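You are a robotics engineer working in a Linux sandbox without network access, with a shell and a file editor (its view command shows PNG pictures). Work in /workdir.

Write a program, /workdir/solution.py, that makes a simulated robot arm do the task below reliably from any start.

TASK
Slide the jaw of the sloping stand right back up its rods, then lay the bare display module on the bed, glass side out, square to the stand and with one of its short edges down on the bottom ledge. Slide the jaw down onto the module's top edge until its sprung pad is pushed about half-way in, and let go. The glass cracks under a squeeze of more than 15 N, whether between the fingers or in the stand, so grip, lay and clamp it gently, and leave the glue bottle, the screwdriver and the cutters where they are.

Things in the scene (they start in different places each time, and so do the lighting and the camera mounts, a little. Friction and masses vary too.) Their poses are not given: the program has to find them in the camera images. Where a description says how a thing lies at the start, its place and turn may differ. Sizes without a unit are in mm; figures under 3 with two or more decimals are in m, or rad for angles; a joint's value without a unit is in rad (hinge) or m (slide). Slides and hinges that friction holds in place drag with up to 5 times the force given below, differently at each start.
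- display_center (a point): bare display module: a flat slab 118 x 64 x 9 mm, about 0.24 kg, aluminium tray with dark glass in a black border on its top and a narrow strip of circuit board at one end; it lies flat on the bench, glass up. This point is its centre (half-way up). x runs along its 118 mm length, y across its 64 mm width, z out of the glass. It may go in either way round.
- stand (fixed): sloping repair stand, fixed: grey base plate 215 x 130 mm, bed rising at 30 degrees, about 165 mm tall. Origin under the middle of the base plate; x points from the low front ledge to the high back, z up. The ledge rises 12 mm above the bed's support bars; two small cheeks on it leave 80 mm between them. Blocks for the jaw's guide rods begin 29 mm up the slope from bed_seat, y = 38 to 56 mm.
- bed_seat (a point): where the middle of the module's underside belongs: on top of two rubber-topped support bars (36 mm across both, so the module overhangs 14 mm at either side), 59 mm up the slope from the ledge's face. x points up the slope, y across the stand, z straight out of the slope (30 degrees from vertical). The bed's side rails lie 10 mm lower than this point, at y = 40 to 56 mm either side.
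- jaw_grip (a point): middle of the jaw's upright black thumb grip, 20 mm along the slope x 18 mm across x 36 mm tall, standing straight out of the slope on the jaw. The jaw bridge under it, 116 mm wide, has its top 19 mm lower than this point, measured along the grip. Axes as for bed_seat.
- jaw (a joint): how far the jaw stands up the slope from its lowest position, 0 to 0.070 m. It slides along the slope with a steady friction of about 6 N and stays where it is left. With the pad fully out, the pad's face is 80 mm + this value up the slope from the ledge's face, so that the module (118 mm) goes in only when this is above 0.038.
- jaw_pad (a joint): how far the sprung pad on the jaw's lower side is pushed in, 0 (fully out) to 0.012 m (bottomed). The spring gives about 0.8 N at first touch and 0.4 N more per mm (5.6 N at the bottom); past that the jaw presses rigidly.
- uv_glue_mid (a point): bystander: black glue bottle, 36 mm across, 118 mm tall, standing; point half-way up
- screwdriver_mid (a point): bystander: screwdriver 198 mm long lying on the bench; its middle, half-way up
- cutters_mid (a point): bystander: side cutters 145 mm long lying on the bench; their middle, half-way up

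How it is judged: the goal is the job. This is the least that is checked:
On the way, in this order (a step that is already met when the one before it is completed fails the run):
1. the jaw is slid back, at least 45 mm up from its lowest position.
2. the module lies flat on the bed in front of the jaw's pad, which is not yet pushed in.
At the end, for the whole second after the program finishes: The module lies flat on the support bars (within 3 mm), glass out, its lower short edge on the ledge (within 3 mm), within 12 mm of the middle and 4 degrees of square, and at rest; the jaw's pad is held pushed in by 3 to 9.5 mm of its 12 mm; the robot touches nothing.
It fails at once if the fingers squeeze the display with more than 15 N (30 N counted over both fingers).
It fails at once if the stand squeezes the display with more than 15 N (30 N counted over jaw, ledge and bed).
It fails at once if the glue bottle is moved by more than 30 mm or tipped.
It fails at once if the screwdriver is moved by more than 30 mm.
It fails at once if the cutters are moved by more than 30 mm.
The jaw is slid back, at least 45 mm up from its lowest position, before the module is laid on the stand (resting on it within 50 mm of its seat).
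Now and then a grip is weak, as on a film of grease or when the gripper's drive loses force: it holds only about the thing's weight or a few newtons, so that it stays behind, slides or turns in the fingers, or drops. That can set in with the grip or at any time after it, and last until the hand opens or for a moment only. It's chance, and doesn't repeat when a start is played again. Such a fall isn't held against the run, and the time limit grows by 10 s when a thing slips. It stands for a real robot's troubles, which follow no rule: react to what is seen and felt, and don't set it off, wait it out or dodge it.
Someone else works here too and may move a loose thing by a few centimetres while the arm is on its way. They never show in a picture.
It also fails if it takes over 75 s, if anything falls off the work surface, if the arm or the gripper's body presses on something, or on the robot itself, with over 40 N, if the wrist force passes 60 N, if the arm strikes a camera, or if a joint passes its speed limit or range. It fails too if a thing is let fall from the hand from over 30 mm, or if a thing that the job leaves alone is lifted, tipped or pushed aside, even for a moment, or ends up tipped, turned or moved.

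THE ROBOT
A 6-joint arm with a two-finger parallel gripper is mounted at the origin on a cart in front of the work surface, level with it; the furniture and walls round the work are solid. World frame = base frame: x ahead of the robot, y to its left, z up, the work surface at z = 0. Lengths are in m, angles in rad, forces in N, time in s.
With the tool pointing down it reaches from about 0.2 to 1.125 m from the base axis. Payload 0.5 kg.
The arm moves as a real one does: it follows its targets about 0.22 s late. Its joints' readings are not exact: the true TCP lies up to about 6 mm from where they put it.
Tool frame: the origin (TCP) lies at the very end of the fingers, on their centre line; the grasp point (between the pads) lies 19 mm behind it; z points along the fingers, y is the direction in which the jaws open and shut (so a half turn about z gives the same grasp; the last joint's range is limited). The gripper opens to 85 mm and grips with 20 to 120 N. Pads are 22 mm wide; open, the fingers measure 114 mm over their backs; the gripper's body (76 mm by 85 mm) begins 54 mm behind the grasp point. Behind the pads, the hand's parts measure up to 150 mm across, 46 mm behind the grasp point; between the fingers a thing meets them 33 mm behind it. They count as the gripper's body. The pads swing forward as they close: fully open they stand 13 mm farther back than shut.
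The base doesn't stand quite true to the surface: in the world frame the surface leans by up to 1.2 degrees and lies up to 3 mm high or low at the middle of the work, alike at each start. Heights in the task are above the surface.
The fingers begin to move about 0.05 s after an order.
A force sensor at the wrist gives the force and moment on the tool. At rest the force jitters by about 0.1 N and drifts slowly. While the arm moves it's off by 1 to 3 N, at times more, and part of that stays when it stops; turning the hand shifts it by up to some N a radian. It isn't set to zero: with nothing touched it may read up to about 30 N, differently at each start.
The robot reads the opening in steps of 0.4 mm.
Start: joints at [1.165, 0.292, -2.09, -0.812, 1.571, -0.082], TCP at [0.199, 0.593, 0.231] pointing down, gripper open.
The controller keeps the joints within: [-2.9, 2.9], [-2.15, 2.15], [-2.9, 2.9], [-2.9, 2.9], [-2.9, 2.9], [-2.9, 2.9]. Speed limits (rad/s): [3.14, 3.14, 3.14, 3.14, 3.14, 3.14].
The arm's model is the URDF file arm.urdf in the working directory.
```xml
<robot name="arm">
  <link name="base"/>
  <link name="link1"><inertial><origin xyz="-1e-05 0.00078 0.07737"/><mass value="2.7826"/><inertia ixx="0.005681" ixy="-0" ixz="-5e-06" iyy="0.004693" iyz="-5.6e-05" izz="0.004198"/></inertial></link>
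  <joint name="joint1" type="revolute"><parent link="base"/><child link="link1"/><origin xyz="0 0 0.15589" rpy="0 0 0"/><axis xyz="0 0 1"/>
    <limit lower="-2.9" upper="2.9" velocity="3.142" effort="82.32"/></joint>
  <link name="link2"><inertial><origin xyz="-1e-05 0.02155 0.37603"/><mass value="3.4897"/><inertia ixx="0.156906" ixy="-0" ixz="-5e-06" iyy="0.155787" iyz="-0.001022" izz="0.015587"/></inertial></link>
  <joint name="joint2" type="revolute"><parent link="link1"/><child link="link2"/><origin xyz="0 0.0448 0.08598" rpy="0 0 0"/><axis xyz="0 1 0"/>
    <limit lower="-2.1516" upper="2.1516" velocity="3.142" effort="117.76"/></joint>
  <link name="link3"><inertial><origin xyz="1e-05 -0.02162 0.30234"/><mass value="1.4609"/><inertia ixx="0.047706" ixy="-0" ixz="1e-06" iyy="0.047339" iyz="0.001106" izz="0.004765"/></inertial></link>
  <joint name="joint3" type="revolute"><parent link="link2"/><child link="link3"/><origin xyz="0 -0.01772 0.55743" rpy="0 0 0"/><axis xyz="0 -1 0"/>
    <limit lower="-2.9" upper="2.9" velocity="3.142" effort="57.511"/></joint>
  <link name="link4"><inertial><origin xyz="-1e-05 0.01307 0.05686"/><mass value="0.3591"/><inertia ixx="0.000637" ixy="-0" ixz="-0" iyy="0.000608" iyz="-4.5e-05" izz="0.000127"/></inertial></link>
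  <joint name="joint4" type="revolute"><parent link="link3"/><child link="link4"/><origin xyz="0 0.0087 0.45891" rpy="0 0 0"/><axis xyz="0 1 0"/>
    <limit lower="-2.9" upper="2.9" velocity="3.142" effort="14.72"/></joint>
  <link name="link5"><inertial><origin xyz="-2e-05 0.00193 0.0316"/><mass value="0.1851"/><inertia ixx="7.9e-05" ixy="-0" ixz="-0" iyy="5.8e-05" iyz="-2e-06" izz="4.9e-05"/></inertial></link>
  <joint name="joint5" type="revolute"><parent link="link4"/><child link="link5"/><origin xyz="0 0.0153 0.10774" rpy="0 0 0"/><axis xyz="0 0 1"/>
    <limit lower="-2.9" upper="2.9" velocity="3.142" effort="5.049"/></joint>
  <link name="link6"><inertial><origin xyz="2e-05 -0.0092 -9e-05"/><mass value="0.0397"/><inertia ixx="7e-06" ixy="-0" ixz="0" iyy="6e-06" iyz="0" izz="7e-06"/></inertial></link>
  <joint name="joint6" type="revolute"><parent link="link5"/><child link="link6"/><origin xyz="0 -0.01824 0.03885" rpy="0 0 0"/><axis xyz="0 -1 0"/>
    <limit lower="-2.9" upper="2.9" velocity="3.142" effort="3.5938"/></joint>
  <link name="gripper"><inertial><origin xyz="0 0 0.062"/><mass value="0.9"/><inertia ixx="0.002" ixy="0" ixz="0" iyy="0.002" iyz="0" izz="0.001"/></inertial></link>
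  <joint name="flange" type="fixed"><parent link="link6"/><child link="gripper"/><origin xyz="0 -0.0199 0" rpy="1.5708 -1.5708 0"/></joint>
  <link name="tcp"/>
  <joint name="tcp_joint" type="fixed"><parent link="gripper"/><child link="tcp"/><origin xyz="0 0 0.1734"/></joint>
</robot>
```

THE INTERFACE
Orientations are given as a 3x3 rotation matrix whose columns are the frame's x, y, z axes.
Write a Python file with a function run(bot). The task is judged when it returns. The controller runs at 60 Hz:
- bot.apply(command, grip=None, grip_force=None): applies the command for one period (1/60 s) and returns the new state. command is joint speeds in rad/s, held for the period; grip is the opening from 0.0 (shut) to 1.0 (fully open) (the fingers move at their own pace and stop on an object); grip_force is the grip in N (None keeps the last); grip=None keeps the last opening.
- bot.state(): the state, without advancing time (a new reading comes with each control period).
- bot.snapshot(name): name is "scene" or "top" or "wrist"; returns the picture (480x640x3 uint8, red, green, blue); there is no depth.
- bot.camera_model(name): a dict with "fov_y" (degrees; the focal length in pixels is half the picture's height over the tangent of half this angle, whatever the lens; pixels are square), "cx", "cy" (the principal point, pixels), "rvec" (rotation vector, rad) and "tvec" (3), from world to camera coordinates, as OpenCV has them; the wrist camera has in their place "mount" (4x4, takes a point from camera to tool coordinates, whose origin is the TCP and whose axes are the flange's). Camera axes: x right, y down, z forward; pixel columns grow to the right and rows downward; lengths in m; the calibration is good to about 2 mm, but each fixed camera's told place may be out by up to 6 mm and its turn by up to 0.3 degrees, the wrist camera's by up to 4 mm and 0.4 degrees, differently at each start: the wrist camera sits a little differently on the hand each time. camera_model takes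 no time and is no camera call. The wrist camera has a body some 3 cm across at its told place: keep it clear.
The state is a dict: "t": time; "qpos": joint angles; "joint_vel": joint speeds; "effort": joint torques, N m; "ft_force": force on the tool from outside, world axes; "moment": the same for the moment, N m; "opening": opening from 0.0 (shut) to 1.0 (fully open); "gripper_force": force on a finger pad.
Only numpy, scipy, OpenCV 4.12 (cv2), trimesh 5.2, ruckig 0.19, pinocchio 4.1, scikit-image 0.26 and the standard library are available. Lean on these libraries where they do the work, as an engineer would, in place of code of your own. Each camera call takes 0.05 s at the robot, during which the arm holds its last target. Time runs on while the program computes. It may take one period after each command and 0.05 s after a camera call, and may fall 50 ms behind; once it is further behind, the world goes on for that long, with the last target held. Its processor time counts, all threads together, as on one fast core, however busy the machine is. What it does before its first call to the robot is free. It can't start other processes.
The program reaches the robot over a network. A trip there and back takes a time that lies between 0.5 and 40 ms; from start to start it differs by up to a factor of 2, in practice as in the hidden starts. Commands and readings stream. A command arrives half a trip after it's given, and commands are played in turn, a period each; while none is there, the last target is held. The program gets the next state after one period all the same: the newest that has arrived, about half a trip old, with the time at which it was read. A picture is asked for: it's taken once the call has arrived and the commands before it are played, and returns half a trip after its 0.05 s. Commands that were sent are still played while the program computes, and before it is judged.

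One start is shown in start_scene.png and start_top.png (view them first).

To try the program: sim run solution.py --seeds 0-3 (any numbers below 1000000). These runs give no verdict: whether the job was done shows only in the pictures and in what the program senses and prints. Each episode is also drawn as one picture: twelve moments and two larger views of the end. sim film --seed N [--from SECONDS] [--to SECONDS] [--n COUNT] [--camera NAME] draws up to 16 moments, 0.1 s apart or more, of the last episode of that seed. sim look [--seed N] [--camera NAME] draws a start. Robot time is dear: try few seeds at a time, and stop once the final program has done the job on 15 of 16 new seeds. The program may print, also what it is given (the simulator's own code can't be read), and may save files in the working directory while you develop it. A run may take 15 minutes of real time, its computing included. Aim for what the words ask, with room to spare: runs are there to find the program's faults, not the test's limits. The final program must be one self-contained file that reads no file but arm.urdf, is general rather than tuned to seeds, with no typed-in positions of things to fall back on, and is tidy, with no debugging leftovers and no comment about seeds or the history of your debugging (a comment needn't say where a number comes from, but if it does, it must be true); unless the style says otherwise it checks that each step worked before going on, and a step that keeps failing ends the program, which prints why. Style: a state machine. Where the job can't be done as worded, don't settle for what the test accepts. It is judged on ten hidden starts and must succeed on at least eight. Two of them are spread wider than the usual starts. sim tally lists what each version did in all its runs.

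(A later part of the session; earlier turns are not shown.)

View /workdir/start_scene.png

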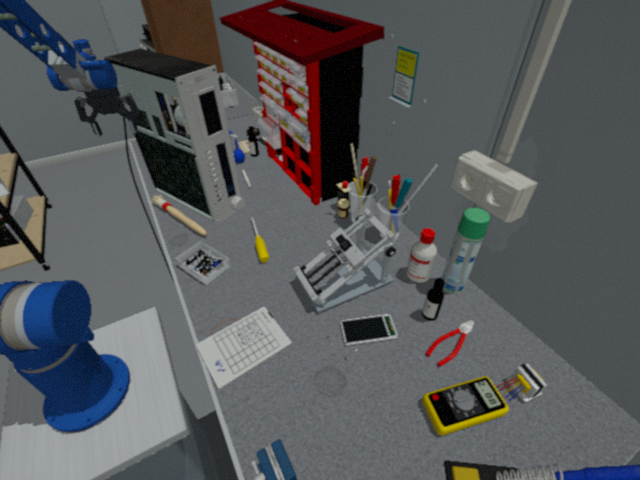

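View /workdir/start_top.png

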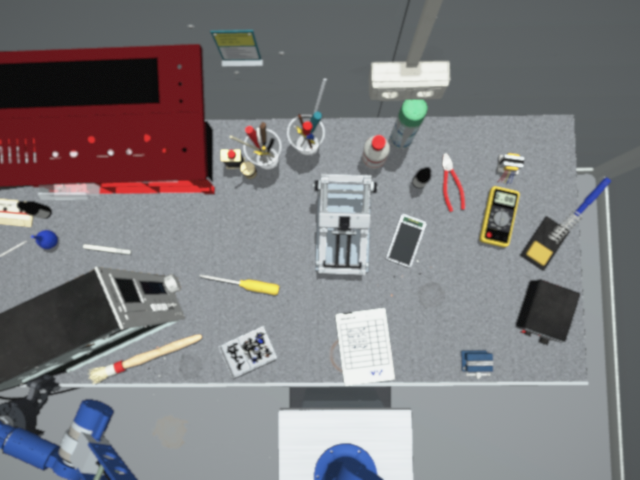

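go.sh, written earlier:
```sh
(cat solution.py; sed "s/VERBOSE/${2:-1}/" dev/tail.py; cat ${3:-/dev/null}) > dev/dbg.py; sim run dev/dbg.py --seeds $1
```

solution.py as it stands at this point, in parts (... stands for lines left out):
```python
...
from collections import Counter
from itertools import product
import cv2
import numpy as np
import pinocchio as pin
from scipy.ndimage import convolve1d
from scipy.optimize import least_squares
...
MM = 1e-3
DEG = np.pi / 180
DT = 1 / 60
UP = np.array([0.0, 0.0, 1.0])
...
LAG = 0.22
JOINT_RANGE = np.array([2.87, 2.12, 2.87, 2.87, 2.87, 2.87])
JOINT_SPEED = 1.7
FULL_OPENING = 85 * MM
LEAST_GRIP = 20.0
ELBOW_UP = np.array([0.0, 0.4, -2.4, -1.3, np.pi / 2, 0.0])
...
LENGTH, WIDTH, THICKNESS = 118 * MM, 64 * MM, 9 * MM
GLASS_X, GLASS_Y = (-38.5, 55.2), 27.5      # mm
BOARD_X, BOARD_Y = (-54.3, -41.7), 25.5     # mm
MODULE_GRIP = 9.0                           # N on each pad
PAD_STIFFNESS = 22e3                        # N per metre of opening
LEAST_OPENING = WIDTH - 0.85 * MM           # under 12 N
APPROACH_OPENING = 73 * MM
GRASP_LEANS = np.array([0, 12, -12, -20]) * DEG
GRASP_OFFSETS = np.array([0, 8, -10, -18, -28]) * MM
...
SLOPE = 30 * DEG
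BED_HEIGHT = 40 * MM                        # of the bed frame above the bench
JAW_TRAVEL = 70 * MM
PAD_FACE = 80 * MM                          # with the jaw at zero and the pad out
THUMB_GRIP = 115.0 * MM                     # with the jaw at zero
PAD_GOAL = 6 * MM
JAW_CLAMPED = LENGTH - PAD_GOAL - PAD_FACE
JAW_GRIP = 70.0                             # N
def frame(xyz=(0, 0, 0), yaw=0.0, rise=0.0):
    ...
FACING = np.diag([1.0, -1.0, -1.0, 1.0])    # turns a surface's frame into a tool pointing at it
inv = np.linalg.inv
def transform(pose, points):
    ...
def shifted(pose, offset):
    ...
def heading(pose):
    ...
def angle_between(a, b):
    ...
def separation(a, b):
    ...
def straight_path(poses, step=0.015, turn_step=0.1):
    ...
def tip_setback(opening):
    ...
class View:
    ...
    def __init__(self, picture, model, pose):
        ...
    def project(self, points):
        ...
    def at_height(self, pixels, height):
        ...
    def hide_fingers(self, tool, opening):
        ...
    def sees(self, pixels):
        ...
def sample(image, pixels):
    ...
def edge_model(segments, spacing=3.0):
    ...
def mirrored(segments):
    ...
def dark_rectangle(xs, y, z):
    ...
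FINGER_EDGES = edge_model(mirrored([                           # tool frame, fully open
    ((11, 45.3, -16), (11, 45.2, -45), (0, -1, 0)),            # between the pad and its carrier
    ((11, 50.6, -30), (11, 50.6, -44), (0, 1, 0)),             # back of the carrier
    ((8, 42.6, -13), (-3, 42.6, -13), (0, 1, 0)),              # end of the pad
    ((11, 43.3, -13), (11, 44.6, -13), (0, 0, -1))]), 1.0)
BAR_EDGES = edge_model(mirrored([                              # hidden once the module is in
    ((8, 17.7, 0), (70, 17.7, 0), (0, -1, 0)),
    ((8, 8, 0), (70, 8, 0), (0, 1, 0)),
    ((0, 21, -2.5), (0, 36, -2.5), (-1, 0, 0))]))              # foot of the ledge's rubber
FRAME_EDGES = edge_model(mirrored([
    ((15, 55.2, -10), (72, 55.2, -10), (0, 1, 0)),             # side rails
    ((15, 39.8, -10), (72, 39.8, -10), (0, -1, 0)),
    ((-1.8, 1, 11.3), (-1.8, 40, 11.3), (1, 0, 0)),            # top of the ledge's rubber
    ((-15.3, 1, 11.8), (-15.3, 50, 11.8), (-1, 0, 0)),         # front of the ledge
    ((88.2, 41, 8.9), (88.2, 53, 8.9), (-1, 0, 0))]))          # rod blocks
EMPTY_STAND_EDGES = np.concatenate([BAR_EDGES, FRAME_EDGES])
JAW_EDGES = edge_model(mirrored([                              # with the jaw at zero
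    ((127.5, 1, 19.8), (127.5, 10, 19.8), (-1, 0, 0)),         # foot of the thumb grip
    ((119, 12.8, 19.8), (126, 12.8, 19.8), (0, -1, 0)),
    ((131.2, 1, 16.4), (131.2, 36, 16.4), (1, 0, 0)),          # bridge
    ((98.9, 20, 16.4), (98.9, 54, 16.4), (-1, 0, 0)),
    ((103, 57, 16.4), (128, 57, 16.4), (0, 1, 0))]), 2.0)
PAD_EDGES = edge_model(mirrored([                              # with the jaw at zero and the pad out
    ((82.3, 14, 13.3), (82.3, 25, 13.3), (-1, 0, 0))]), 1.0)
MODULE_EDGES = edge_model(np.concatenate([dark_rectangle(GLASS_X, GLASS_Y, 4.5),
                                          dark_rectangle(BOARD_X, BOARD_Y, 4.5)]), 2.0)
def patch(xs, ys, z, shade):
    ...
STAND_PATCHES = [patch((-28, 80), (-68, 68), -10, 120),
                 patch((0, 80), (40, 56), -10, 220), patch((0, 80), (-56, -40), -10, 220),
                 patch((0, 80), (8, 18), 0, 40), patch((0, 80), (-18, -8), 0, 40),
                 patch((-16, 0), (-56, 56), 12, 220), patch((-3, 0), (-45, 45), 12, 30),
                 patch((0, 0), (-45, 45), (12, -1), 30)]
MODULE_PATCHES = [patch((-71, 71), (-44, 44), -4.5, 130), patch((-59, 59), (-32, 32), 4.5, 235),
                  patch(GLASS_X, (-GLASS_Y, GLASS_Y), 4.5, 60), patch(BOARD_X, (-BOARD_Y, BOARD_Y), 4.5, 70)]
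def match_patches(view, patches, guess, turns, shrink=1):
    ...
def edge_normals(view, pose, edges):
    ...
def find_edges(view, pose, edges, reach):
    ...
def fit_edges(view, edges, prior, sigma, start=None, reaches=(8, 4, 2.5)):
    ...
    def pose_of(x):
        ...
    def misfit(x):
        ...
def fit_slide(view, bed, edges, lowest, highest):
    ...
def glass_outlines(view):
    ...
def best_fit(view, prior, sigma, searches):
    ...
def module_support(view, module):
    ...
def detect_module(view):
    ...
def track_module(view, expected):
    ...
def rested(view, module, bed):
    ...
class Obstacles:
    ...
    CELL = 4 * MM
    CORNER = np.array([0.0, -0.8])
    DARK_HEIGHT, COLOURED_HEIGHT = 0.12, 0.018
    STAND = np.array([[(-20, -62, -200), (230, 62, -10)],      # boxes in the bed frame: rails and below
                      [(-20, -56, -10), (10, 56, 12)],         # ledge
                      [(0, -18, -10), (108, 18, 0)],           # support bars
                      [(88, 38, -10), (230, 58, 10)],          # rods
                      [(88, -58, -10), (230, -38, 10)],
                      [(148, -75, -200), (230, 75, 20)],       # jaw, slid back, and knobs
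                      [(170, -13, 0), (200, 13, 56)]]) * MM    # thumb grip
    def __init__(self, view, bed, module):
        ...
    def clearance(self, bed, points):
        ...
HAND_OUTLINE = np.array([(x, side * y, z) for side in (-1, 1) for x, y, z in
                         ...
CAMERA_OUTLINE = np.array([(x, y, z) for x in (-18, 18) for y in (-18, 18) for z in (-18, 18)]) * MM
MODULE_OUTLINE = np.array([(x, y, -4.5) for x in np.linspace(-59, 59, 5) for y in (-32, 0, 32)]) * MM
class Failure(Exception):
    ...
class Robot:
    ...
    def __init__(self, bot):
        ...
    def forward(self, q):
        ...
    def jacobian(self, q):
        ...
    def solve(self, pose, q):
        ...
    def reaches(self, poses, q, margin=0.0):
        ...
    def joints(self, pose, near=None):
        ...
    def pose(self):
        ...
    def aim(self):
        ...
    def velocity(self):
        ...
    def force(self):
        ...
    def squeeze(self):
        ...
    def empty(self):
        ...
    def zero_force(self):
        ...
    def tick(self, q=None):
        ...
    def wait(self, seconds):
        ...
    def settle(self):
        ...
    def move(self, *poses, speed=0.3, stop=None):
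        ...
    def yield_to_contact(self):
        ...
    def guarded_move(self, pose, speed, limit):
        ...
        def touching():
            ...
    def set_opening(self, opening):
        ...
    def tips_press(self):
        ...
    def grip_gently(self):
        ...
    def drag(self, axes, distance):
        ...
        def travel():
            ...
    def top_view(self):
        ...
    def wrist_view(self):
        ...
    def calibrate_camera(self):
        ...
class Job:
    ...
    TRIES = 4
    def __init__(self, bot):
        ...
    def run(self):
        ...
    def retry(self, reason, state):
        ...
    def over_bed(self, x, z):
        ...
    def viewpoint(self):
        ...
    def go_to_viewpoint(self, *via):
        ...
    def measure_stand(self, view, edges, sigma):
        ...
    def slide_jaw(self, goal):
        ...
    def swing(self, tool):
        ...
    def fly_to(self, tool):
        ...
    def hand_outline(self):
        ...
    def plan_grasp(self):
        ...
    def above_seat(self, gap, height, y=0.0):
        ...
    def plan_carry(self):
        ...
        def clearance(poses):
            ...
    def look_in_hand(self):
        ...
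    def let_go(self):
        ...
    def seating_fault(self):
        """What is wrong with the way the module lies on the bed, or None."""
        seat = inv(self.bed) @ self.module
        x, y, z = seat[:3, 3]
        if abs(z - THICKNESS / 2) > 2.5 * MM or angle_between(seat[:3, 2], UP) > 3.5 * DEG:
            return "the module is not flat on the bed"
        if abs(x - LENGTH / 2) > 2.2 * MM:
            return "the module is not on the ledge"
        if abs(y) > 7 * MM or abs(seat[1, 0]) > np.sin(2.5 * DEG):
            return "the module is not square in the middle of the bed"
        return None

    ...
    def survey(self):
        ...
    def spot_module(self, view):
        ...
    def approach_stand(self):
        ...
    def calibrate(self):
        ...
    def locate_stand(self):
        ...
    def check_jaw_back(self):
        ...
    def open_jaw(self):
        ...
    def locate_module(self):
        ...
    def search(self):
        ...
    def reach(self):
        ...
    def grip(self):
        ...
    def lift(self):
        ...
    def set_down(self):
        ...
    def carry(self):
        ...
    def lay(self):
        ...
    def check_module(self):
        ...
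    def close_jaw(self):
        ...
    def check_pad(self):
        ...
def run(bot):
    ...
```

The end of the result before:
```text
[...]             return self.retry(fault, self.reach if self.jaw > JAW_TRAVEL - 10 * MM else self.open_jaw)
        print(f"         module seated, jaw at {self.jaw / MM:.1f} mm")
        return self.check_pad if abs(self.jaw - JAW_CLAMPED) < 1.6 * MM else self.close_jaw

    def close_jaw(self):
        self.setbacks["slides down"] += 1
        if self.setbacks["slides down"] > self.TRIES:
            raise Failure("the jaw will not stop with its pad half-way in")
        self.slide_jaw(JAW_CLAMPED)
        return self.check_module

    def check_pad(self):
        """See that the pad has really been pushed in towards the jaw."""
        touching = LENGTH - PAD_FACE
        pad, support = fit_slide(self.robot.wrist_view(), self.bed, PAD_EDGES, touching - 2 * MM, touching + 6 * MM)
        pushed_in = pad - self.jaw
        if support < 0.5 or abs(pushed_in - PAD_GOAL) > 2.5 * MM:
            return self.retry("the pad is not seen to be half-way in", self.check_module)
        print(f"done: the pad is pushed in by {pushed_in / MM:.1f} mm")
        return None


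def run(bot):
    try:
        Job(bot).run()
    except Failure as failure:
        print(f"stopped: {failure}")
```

```bash
cd /workdir; cat dev/ed.py - > dev/e8.py <<'E'
R("gap, height, y=0.0)","gap, height)");R("LENGTH / 2 + gap, y,","LENGTH / 2 + gap, 0,")
R('''"""The tool's pose in the module's frame: across its middle, the tips just above its underside."""''','''"""The tool's pose in the module's frame: across its width, the tips just above its underside."""''')
R("JAW_TRAVEL + 1.5 * MM)    # up","JAW_TRAVEL + 1.5 * MM)   # up")
save()
E
python dev/e8.py; cat > dev/srch.py <<'E'
_lm=Job.locate_module
def locate_module(s):
    if not hasattr(s,'once'):
        s.once=1;s.module=shifted(s.module,(0,.42,0))@np.eye(4);s.module[0,3]=.3;s.module[1,3]=.2
    return _lm(s)
Job.locate_module=locate_module
_as=Job.approach_stand
def approach_stand(s):s.lean=-10*DEG;return _as(s)
Job.approach_stand=approach_stand
E
bash dev/go.sh 13 0 dev/srch.py; bash dev/go.sh 161 1
```

```text
seed 13: ran (47.13 s, 1.8 s of it while the program computed)
  peaks (forces smoothed over 0.04 s; joint_speed as a share of its limit): {'wrist_N': 24.82, 'joint_speed': 0.54}; upsets: ['display was moved 32 mm at 4.6 s']
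  printed:
      0.0 s  survey
      0.0 s  approach_stand
      3.8 s  calibrate
      3.8 s  locate_stand
      5.1 s  check_jaw_back
             jaw at 2.7 mm
      5.2 s  open_jaw
     13.5 s  check_jaw_back
             jaw at 70.5 mm
     13.6 s  locate_module
             the module is not where it was last seen
     15.6 s  search
     20.9 s  locate_module
     22.8 s  reach
     26.5 s  grip
             gripping with 8.4 N
     27.8 s  lift
     28.9 s  carry
                route [35, 26, 104, 95]
     31.9 s  lay
     37.9 s  check_module
                SEAT [59.66 -0.77  5.04  0.02  0.04 -0.05]
             module seated, jaw at 70.4 mm
     38.0 s  close_jaw
     45.4 s  check_module
                SEAT [59.46 -0.79  5.03 -0.   -0.26 -0.01]
             module seated, jaw at 32.6 mm
     45.5 s  check_pad
    done: the pad is pushed in by 6.2 mm
    data/run_72391.pkl
    minq3 -2.6960131289911593 max gentle 9.115976393222809
seed 13 drawn, picture: /workdir/pics/film_24_13.png
1 run
seed 161: ran (41.93 s, 0.74 s of it while the program computed)
  peaks (forces smoothed over 0.04 s; joint_speed as a share of its limit): {'wrist_N': 23.61, 'joint_speed': 0.54}; upsets: ['display was moved 34 mm at 4.1 s']
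  printed:
      0.0 s  survey
      0.0 s  approach_stand
      3.1 s  calibrate
      3.1 s  locate_stand
      4.8 s  check_jaw_back
             jaw at 19.9 mm
      4.8 s  open_jaw
                guard False to goal [-0.14  0.03 -0.29 -0.01 -0.04 -0.  ] F [-1.06 -0.1  -0.53] seat 
     13.0 s  check_jaw_back
             jaw at 69.7 mm
     13.1 s  locate_module
     15.1 s  reach
                guard False to goal [ 0.14  0.14  0.03 -0.03  0.    0.01] F [-0.06  0.4  -0.29] seat 
                held [27.56  0.46  9.21  0.07 -0.11  0.03] 0.0 73.0
     20.9 s  grip
             gripping with 8.2 N
     22.2 s  lift
                held [27.57  0.24  9.06  0.02 -0.1   0.03] 8.2 63.3
                held [27.54  0.24  8.78  0.01  0.39  0.03] 8.3 63.3
     23.4 s  carry
                route [35, 26, 97, 82]
                held [27.56  0.27  8.91  0.14  0.31  0.04] 8.3 63.3
     26.8 s  lay
                guard False to goal [-0.13 -0.03 -0.16  0.   -0.02 -0.  ] F [ 0.06 -0.25  0.1 ] seat [62.87  0.04  8.65  0.    0.02  0.  ]
                guard True to goal [ 3.69 -0.14 -0.4  -0.01  0.34 -0.01] F [ 4.46  0.05 -0.84] seat [59.64  0.15  6.08 -0.01 -0.34  0.01]
                guard True to goal [-0.09  0.02 -6.32 -0.    0.07 -0.  ] F [ 3.91  0.31 -4.14] seat [59.48  0.14  5.44 -0.01 -0.3   0.01]
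     32.8 s  check_module
                SEAT [59.    0.46  5.3   0.04  0.85 -0.  ]
             module seated, jaw at 69.9 mm
     32.9 s  close_jaw
                guard False to goal [-0.22 -0.02 -0.24  0.   -0.04 -0.  ] F [-0.55 -0.19  0.32] seat [212.24   0.3   35.13   0.14   0.35   0.04]
     40.4 s  check_module
                SEAT [59.17  0.54  5.99 -0.02  0.43  0.01]
             module seated, jaw at 32.9 mm
     40.4 s  check_pad
    done: the pad is pushed in by 5.4 mm
    data/run_46102.pkl
    minq3 -2.6220580199853223 max gentle 8.903202563524246
seed 161 drawn, picture: /workdir/pics/film_25_161.png
1 run
```

```bash
cd /workdir; sed -i 's/abs(z - THICKNESS \/ 2) > 2.5 \* MM/abs(z - THICKNESS \/ 2) > 3 * MM/' solution.py; sim run solution.py --seeds 5000-5007 | tee r1.txt | grep -vE "^ +[0-9.]+ s  "
```

```text
seed 5000: ran (39.49 s, 0.91 s of it while the program computed)
  peaks (forces smoothed over 0.04 s; joint_speed as a share of its limit): {'wrist_N': 23.21, 'joint_speed': 0.51}; upsets: ['display was moved 32 mm at 14.2 s']
  printed:
             jaw at 4.3 mm
             jaw at 69.8 mm
             gripping with 8.3 N
             module seated, jaw at 69.8 mm
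             module seated, jaw at 32.4 mm
    done: the pad is pushed in by 5.9 mm
seed 5001: ran (38.94 s, 1.0 s of it while the program computed)
  peaks (forces smoothed over 0.04 s; joint_speed as a share of its limit): {'wrist_N': 24.87, 'joint_speed': 0.51}
  printed:
             jaw at 17.3 mm
             jaw at 69.6 mm
             gripping with 8.3 N
             module seated, jaw at 69.6 mm
             module seated, jaw at 32.7 mm
    done: the pad is pushed in by 5.8 mm
seed 5002: ran (39.93 s, 1.05 s of it while the program computed)
  peaks (forces smoothed over 0.04 s; joint_speed as a share of its limit): {'wrist_N': 21.39, 'joint_speed': 0.47}; upsets: ['display was moved 31 mm at 14.0 s']
  printed:
             jaw at 7.1 mm
             jaw at 69.9 mm
             gripping with 8.4 N
             module seated, jaw at 69.7 mm
             module seated, jaw at 32.4 mm
    done: the pad is pushed in by 5.8 mm
seed 5003: ran (38.76 s, 1.16 s of it while the program computed)
  peaks (forces smoothed over 0.04 s; joint_speed as a share of its limit): {'wrist_N': 22.03, 'joint_speed': 0.51}; upsets: ['display was moved 25 mm at 14.0 s']
  printed:
             jaw at 17.0 mm
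             jaw at 70.0 mm
             gripping with 8.4 N
             module seated, jaw at 69.7 mm
             module seated, jaw at 32.8 mm
    done: the pad is pushed in by 5.6 mm
seed 5004: ran (40.57 s, 0.97 s of it while the program computed)
  peaks (forces smoothed over 0.04 s; joint_speed as a share of its limit): {'wrist_N': 23.84, 'joint_speed': 0.55}
  printed:
             jaw at 20.9 mm
             jaw at 69.8 mm
             gripping with 8.4 N
             module seated, jaw at 69.5 mm
             module seated, jaw at 32.5 mm
    done: the pad is pushed in by 5.7 mm
seed 5005: ran (38.98 s, 1.17 s of it while the program computed)
  peaks (forces smoothed over 0.04 s; joint_speed as a share of its limit): {'wrist_N': 24.76, 'joint_speed': 0.51}
  printed:
             jaw at 20.9 mm
             jaw at 69.9 mm
             gripping with 8.6 N
             module seated, jaw at 69.6 mm
             module seated, jaw at 32.9 mm
    done: the pad is pushed in by 5.3 mm
seed 5006: ran (39.79 s, 1.2 s of it while the program computed)
  peaks (forces smoothed over 0.04 s; joint_speed as a share of its limit): {'wrist_N': 22.52, 'joint_speed': 0.54}
  printed:
             jaw at 11.1 mm
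             jaw at 70.0 mm
             gripping with 8.4 N
             module seated, jaw at 69.9 mm
             module seated, jaw at 32.6 mm
    done: the pad is pushed in by 5.7 mm
seed 5007: ran (38.13 s, 0.98 s of it while the program computed)
  peaks (forces smoothed over 0.04 s; joint_speed as a share of its limit): {'wrist_N': 28.3, 'joint_speed': 0.5}
  printed:
             jaw at 14.2 mm
             jaw at 69.5 mm
             gripping with 8.3 N
             module seated, jaw at 69.3 mm
             module seated, jaw at 32.8 mm
    done: the pad is pushed in by 5.2 mm
seed 5000 drawn, picture: /workdir/pics/film_33_5000.png
seed 5001 drawn, picture: /workdir/pics/film_33_5001.png
seed 5002 drawn, picture: /workdir/pics/film_33_5002.png
seed 5003 drawn, picture: /workdir/pics/film_33_5003.png
seed 5004 drawn, picture: /workdir/pics/film_33_5004.png
seed 5005 drawn, picture: /workdir/pics/film_33_5005.png
seed 5006 drawn, picture: /workdir/pics/film_33_5006.png
seed 5007 drawn, picture: /workdir/pics/film_33_5007.png
8 run
```

```bash
cd /workdir; sim run solution.py --seeds 5008-5015 | tee r2.txt | grep -vE "^ +[0-9.]+ s  "; python - <<'E'
import cv2,numpy as np,glob
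im=[cv2.imread(glob.glob(f'pics/film_*_{s}.png')[0]) for s in range(5000,5016)]
a=[i[675:,130:530] for i in im];b=[cv2.resize(i[740:1060,780:1140],(450,400)) for i in im]
cv2.imwrite('m.png',np.vstack([np.hstack(a[i:i+4]) for i in range(0,16,4)]))
p=[np.hstack([cv2.resize(i[20:220,60:280],(240,218)),cv2.resize(i[470:670,960:1180],(240,218))]) for i in im]
cv2.imwrite('a.png',np.vstack([np.hstack(p[i:i+4]) for i in range(0,16,4)]))
E
```

View /workdir/m.png

View /workdir/a.png

```text
seed 5008: ran (39.31 s, 1.11 s of it while the program computed)
  peaks (forces smoothed over 0.04 s; joint_speed as a share of its limit): {'wrist_N': 23.35, 'joint_speed': 0.52}
  printed:
             jaw at 0.6 mm
             jaw at 69.6 mm
             gripping with 8.4 N
             module seated, jaw at 69.4 mm
             module seated, jaw at 32.8 mm
    done: the pad is pushed in by 5.1 mm
seed 5009: ran (38.83 s, 0.88 s of it while the program computed)
  peaks (forces smoothed over 0.04 s; joint_speed as a share of its limit): {'wrist_N': 22.04, 'joint_speed': 0.51}; upsets: ['display was moved 29 mm at 14.2 s']
  printed:
             jaw at 4.9 mm
             jaw at 69.8 mm
             gripping with 8.4 N
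             module seated, jaw at 69.8 mm
             module seated, jaw at 32.8 mm
    done: the pad is pushed in by 5.6 mm
seed 5010: ran (38.98 s, 1.01 s of it while the program computed)
  peaks (forces smoothed over 0.04 s; joint_speed as a share of its limit): {'wrist_N': 24.01, 'joint_speed': 0.5}; upsets: ['display was moved 34 mm at 13.8 s']
  printed:
             jaw at 20.4 mm
             jaw at 70.1 mm
             gripping with 8.4 N
             module seated, jaw at 70.1 mm
             module seated, jaw at 32.7 mm
    done: the pad is pushed in by 5.7 mm
seed 5011: ran (39.63 s, 0.95 s of it while the program computed)
  peaks (forces smoothed over 0.04 s; joint_speed as a share of its limit): {'wrist_N': 21.24, 'joint_speed': 0.51}
  printed:
             jaw at 22.1 mm
             jaw at 69.7 mm
             gripping with 8.4 N
             module seated, jaw at 69.7 mm
             module seated, jaw at 33.0 mm
    done: the pad is pushed in by 5.1 mm
seed 5012: ran (39.22 s, 0.96 s of it while the program computed)
  peaks (forces smoothed over 0.04 s; joint_speed as a share of its limit): {'wrist_N': 20.99, 'joint_speed': 0.51}
  printed:
             jaw at 10.1 mm
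             jaw at 69.8 mm
             gripping with 8.5 N
             module seated, jaw at 69.7 mm
             module seated, jaw at 32.5 mm
    done: the pad is pushed in by 5.5 mm
seed 5013: ran (38.53 s, 0.99 s of it while the program computed)
  peaks (forces smoothed over 0.04 s; joint_speed as a share of its limit): {'wrist_N': 25.07, 'joint_speed': 0.5}; upsets: ['display was moved 25 mm at 13.9 s']
  printed:
             jaw at 9.5 mm
             jaw at 69.9 mm
             gripping with 8.4 N
             module seated, jaw at 69.8 mm
             module seated, jaw at 32.8 mm
    done: the pad is pushed in by 5.7 mm
seed 5014: ran (39.42 s, 0.97 s of it while the program computed)
  peaks (forces smoothed over 0.04 s; joint_speed as a share of its limit): {'wrist_N': 21.32, 'joint_speed': 0.51}
  printed:
             jaw at 16.0 mm
             jaw at 69.9 mm
             gripping with 8.3 N
             module seated, jaw at 69.7 mm
             module seated, jaw at 32.7 mm
    done: the pad is pushed in by 5.7 mm
seed 5015: ran (41.63 s, 0.96 s of it while the program computed)
  peaks (forces smoothed over 0.04 s; joint_speed as a share of its limit): {'wrist_N': 20.62, 'joint_speed': 0.54}; upsets: ['display was moved 31 mm at 13.8 s']
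  printed:
             jaw at 9.2 mm
             jaw at 69.8 mm
             gripping with 8.3 N
             module seated, jaw at 69.8 mm
             module seated, jaw at 32.9 mm
    done: the pad is pushed in by 5.5 mm
seed 5008 drawn, picture: /workdir/pics/film_41_5008.png
seed 5009 drawn, picture: /workdir/pics/film_41_5009.png
seed 5010 drawn, picture: /workdir/pics/film_41_5010.png
seed 5011 drawn, picture: /workdir/pics/film_41_5011.png
seed 5012 drawn, picture: /workdir/pics/film_41_5012.png
seed 5013 drawn, picture: /workdir/pics/film_41_5013.png
seed 5014 drawn, picture: /workdir/pics/film_41_5014.png
seed 5015 drawn, picture: /workdir/pics/film_41_5015.png
8 run
```

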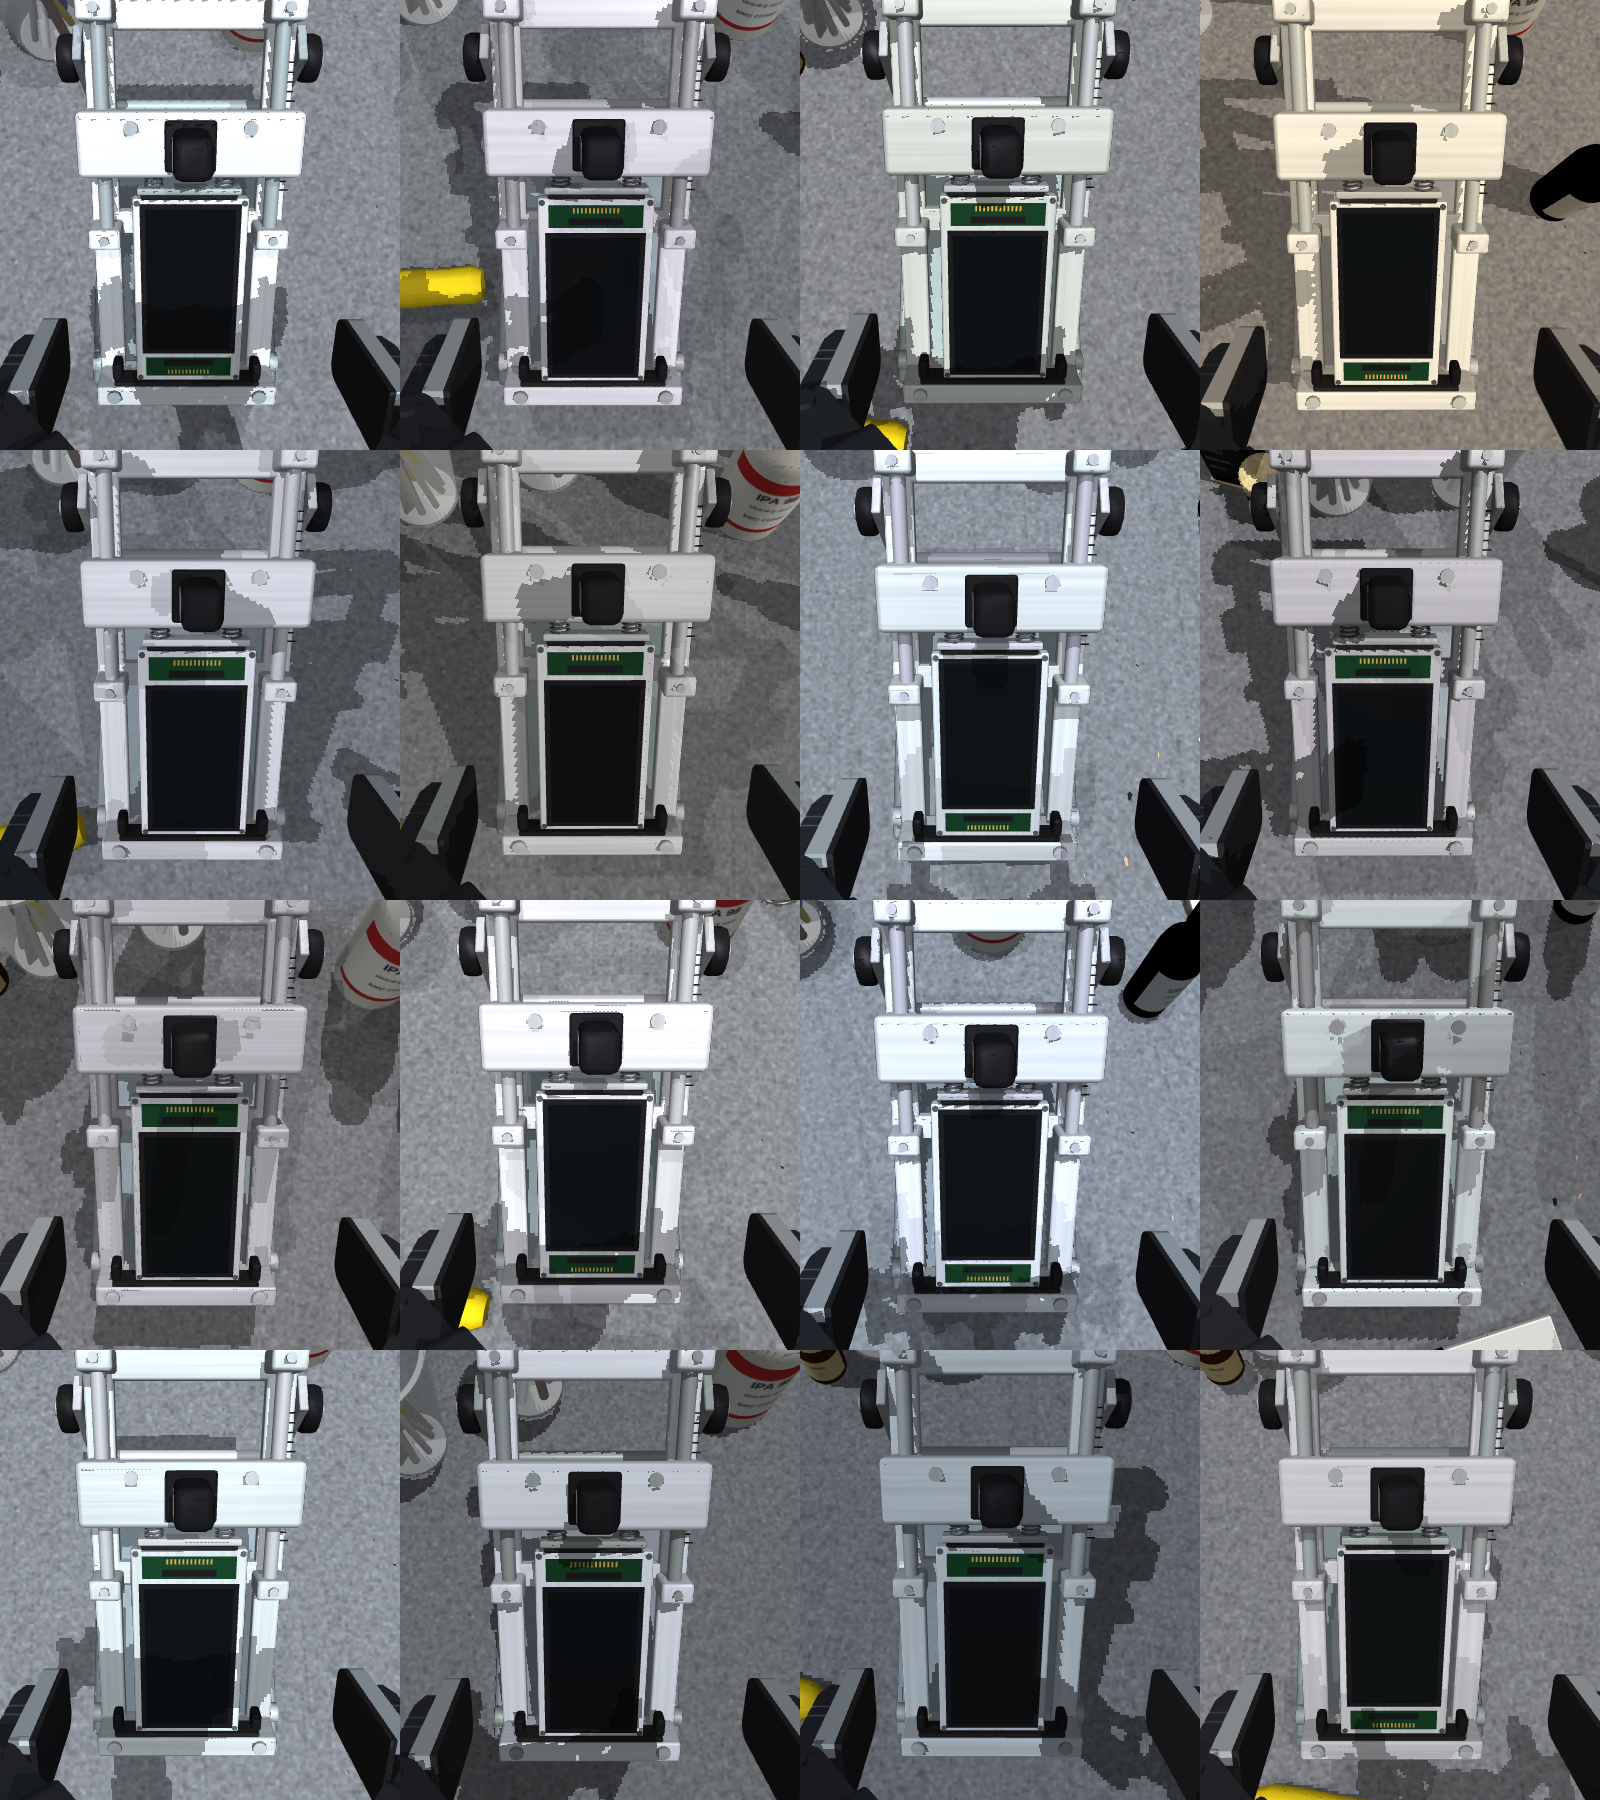

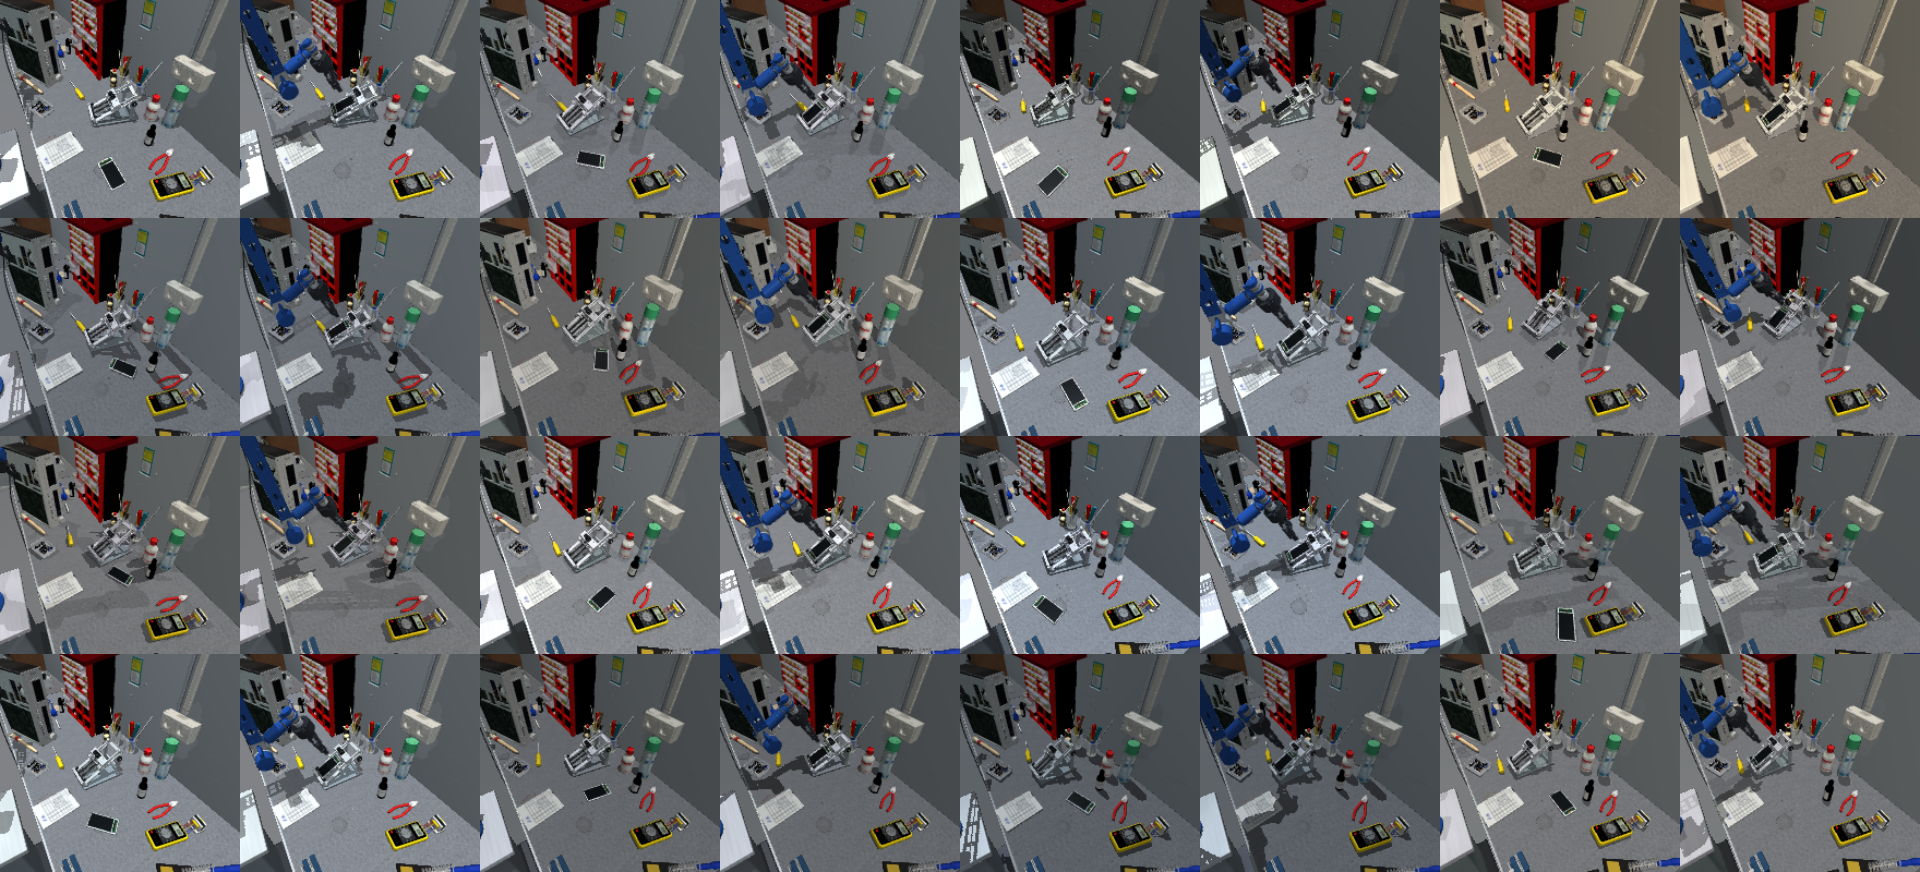

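```bash
cd /workdir; sim tally solution.py | tail -8; grep -niE "seed|debug|pickle|open\(" solution.py; grep -ciE "weak|slip" r1.txt r2.txt; rm -rf r1.txt r2.txt a.png b.png c.png d.png m.png __pycache__ dev/lock*; ls
```

```text
version 5, dev/dbg.py: 1 runs, on seeds 1; peak wrist force 20 N, highest fall 0 mm, largest shift of a thing to be left alone 0 mm
version 6, dev/dbg.py: 4 runs, on seeds 2-5; peak wrist force 21 N, highest fall 0 mm, largest shift of a thing to be left alone 0 mm
version 7, dev/dbg.py: 6 runs, on seeds 6-7,21,110,161,170; peak wrist force 31 N, highest fall 0 mm, largest shift of a thing to be left alone 0 mm
version 8, dev/dbg.py: 4 runs, on seeds 8-9,21,161; peak wrist force 60 N, highest fall 12 mm, largest shift of a thing to be left alone 11 mm
version 9, dev/dbg.py: 4 runs, on seeds 9-12; peak wrist force 26 N, highest fall 14 mm, largest shift of a thing to be left alone 0 mm
version 10, dev/dbg.py: 1 runs, on seeds 13; peak wrist force 25 N, highest fall 0 mm, largest shift of a thing to be left alone 0 mm
version 11, dev/dbg.py: 1 runs, on seeds 161; peak wrist force 24 N, highest fall 0 mm, largest shift of a thing to be left alone 3 mm
version 12, solution.py as it stands: 16 runs, on seeds 5000-5015; peak wrist force 28 N, highest fall 0 mm, largest shift of a thing to be left alone 0 mm
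r1.txt:0
r2.txt:0
arm.urdf
data
dev
pics
solution.py
start_scene.png
start_top.png
```

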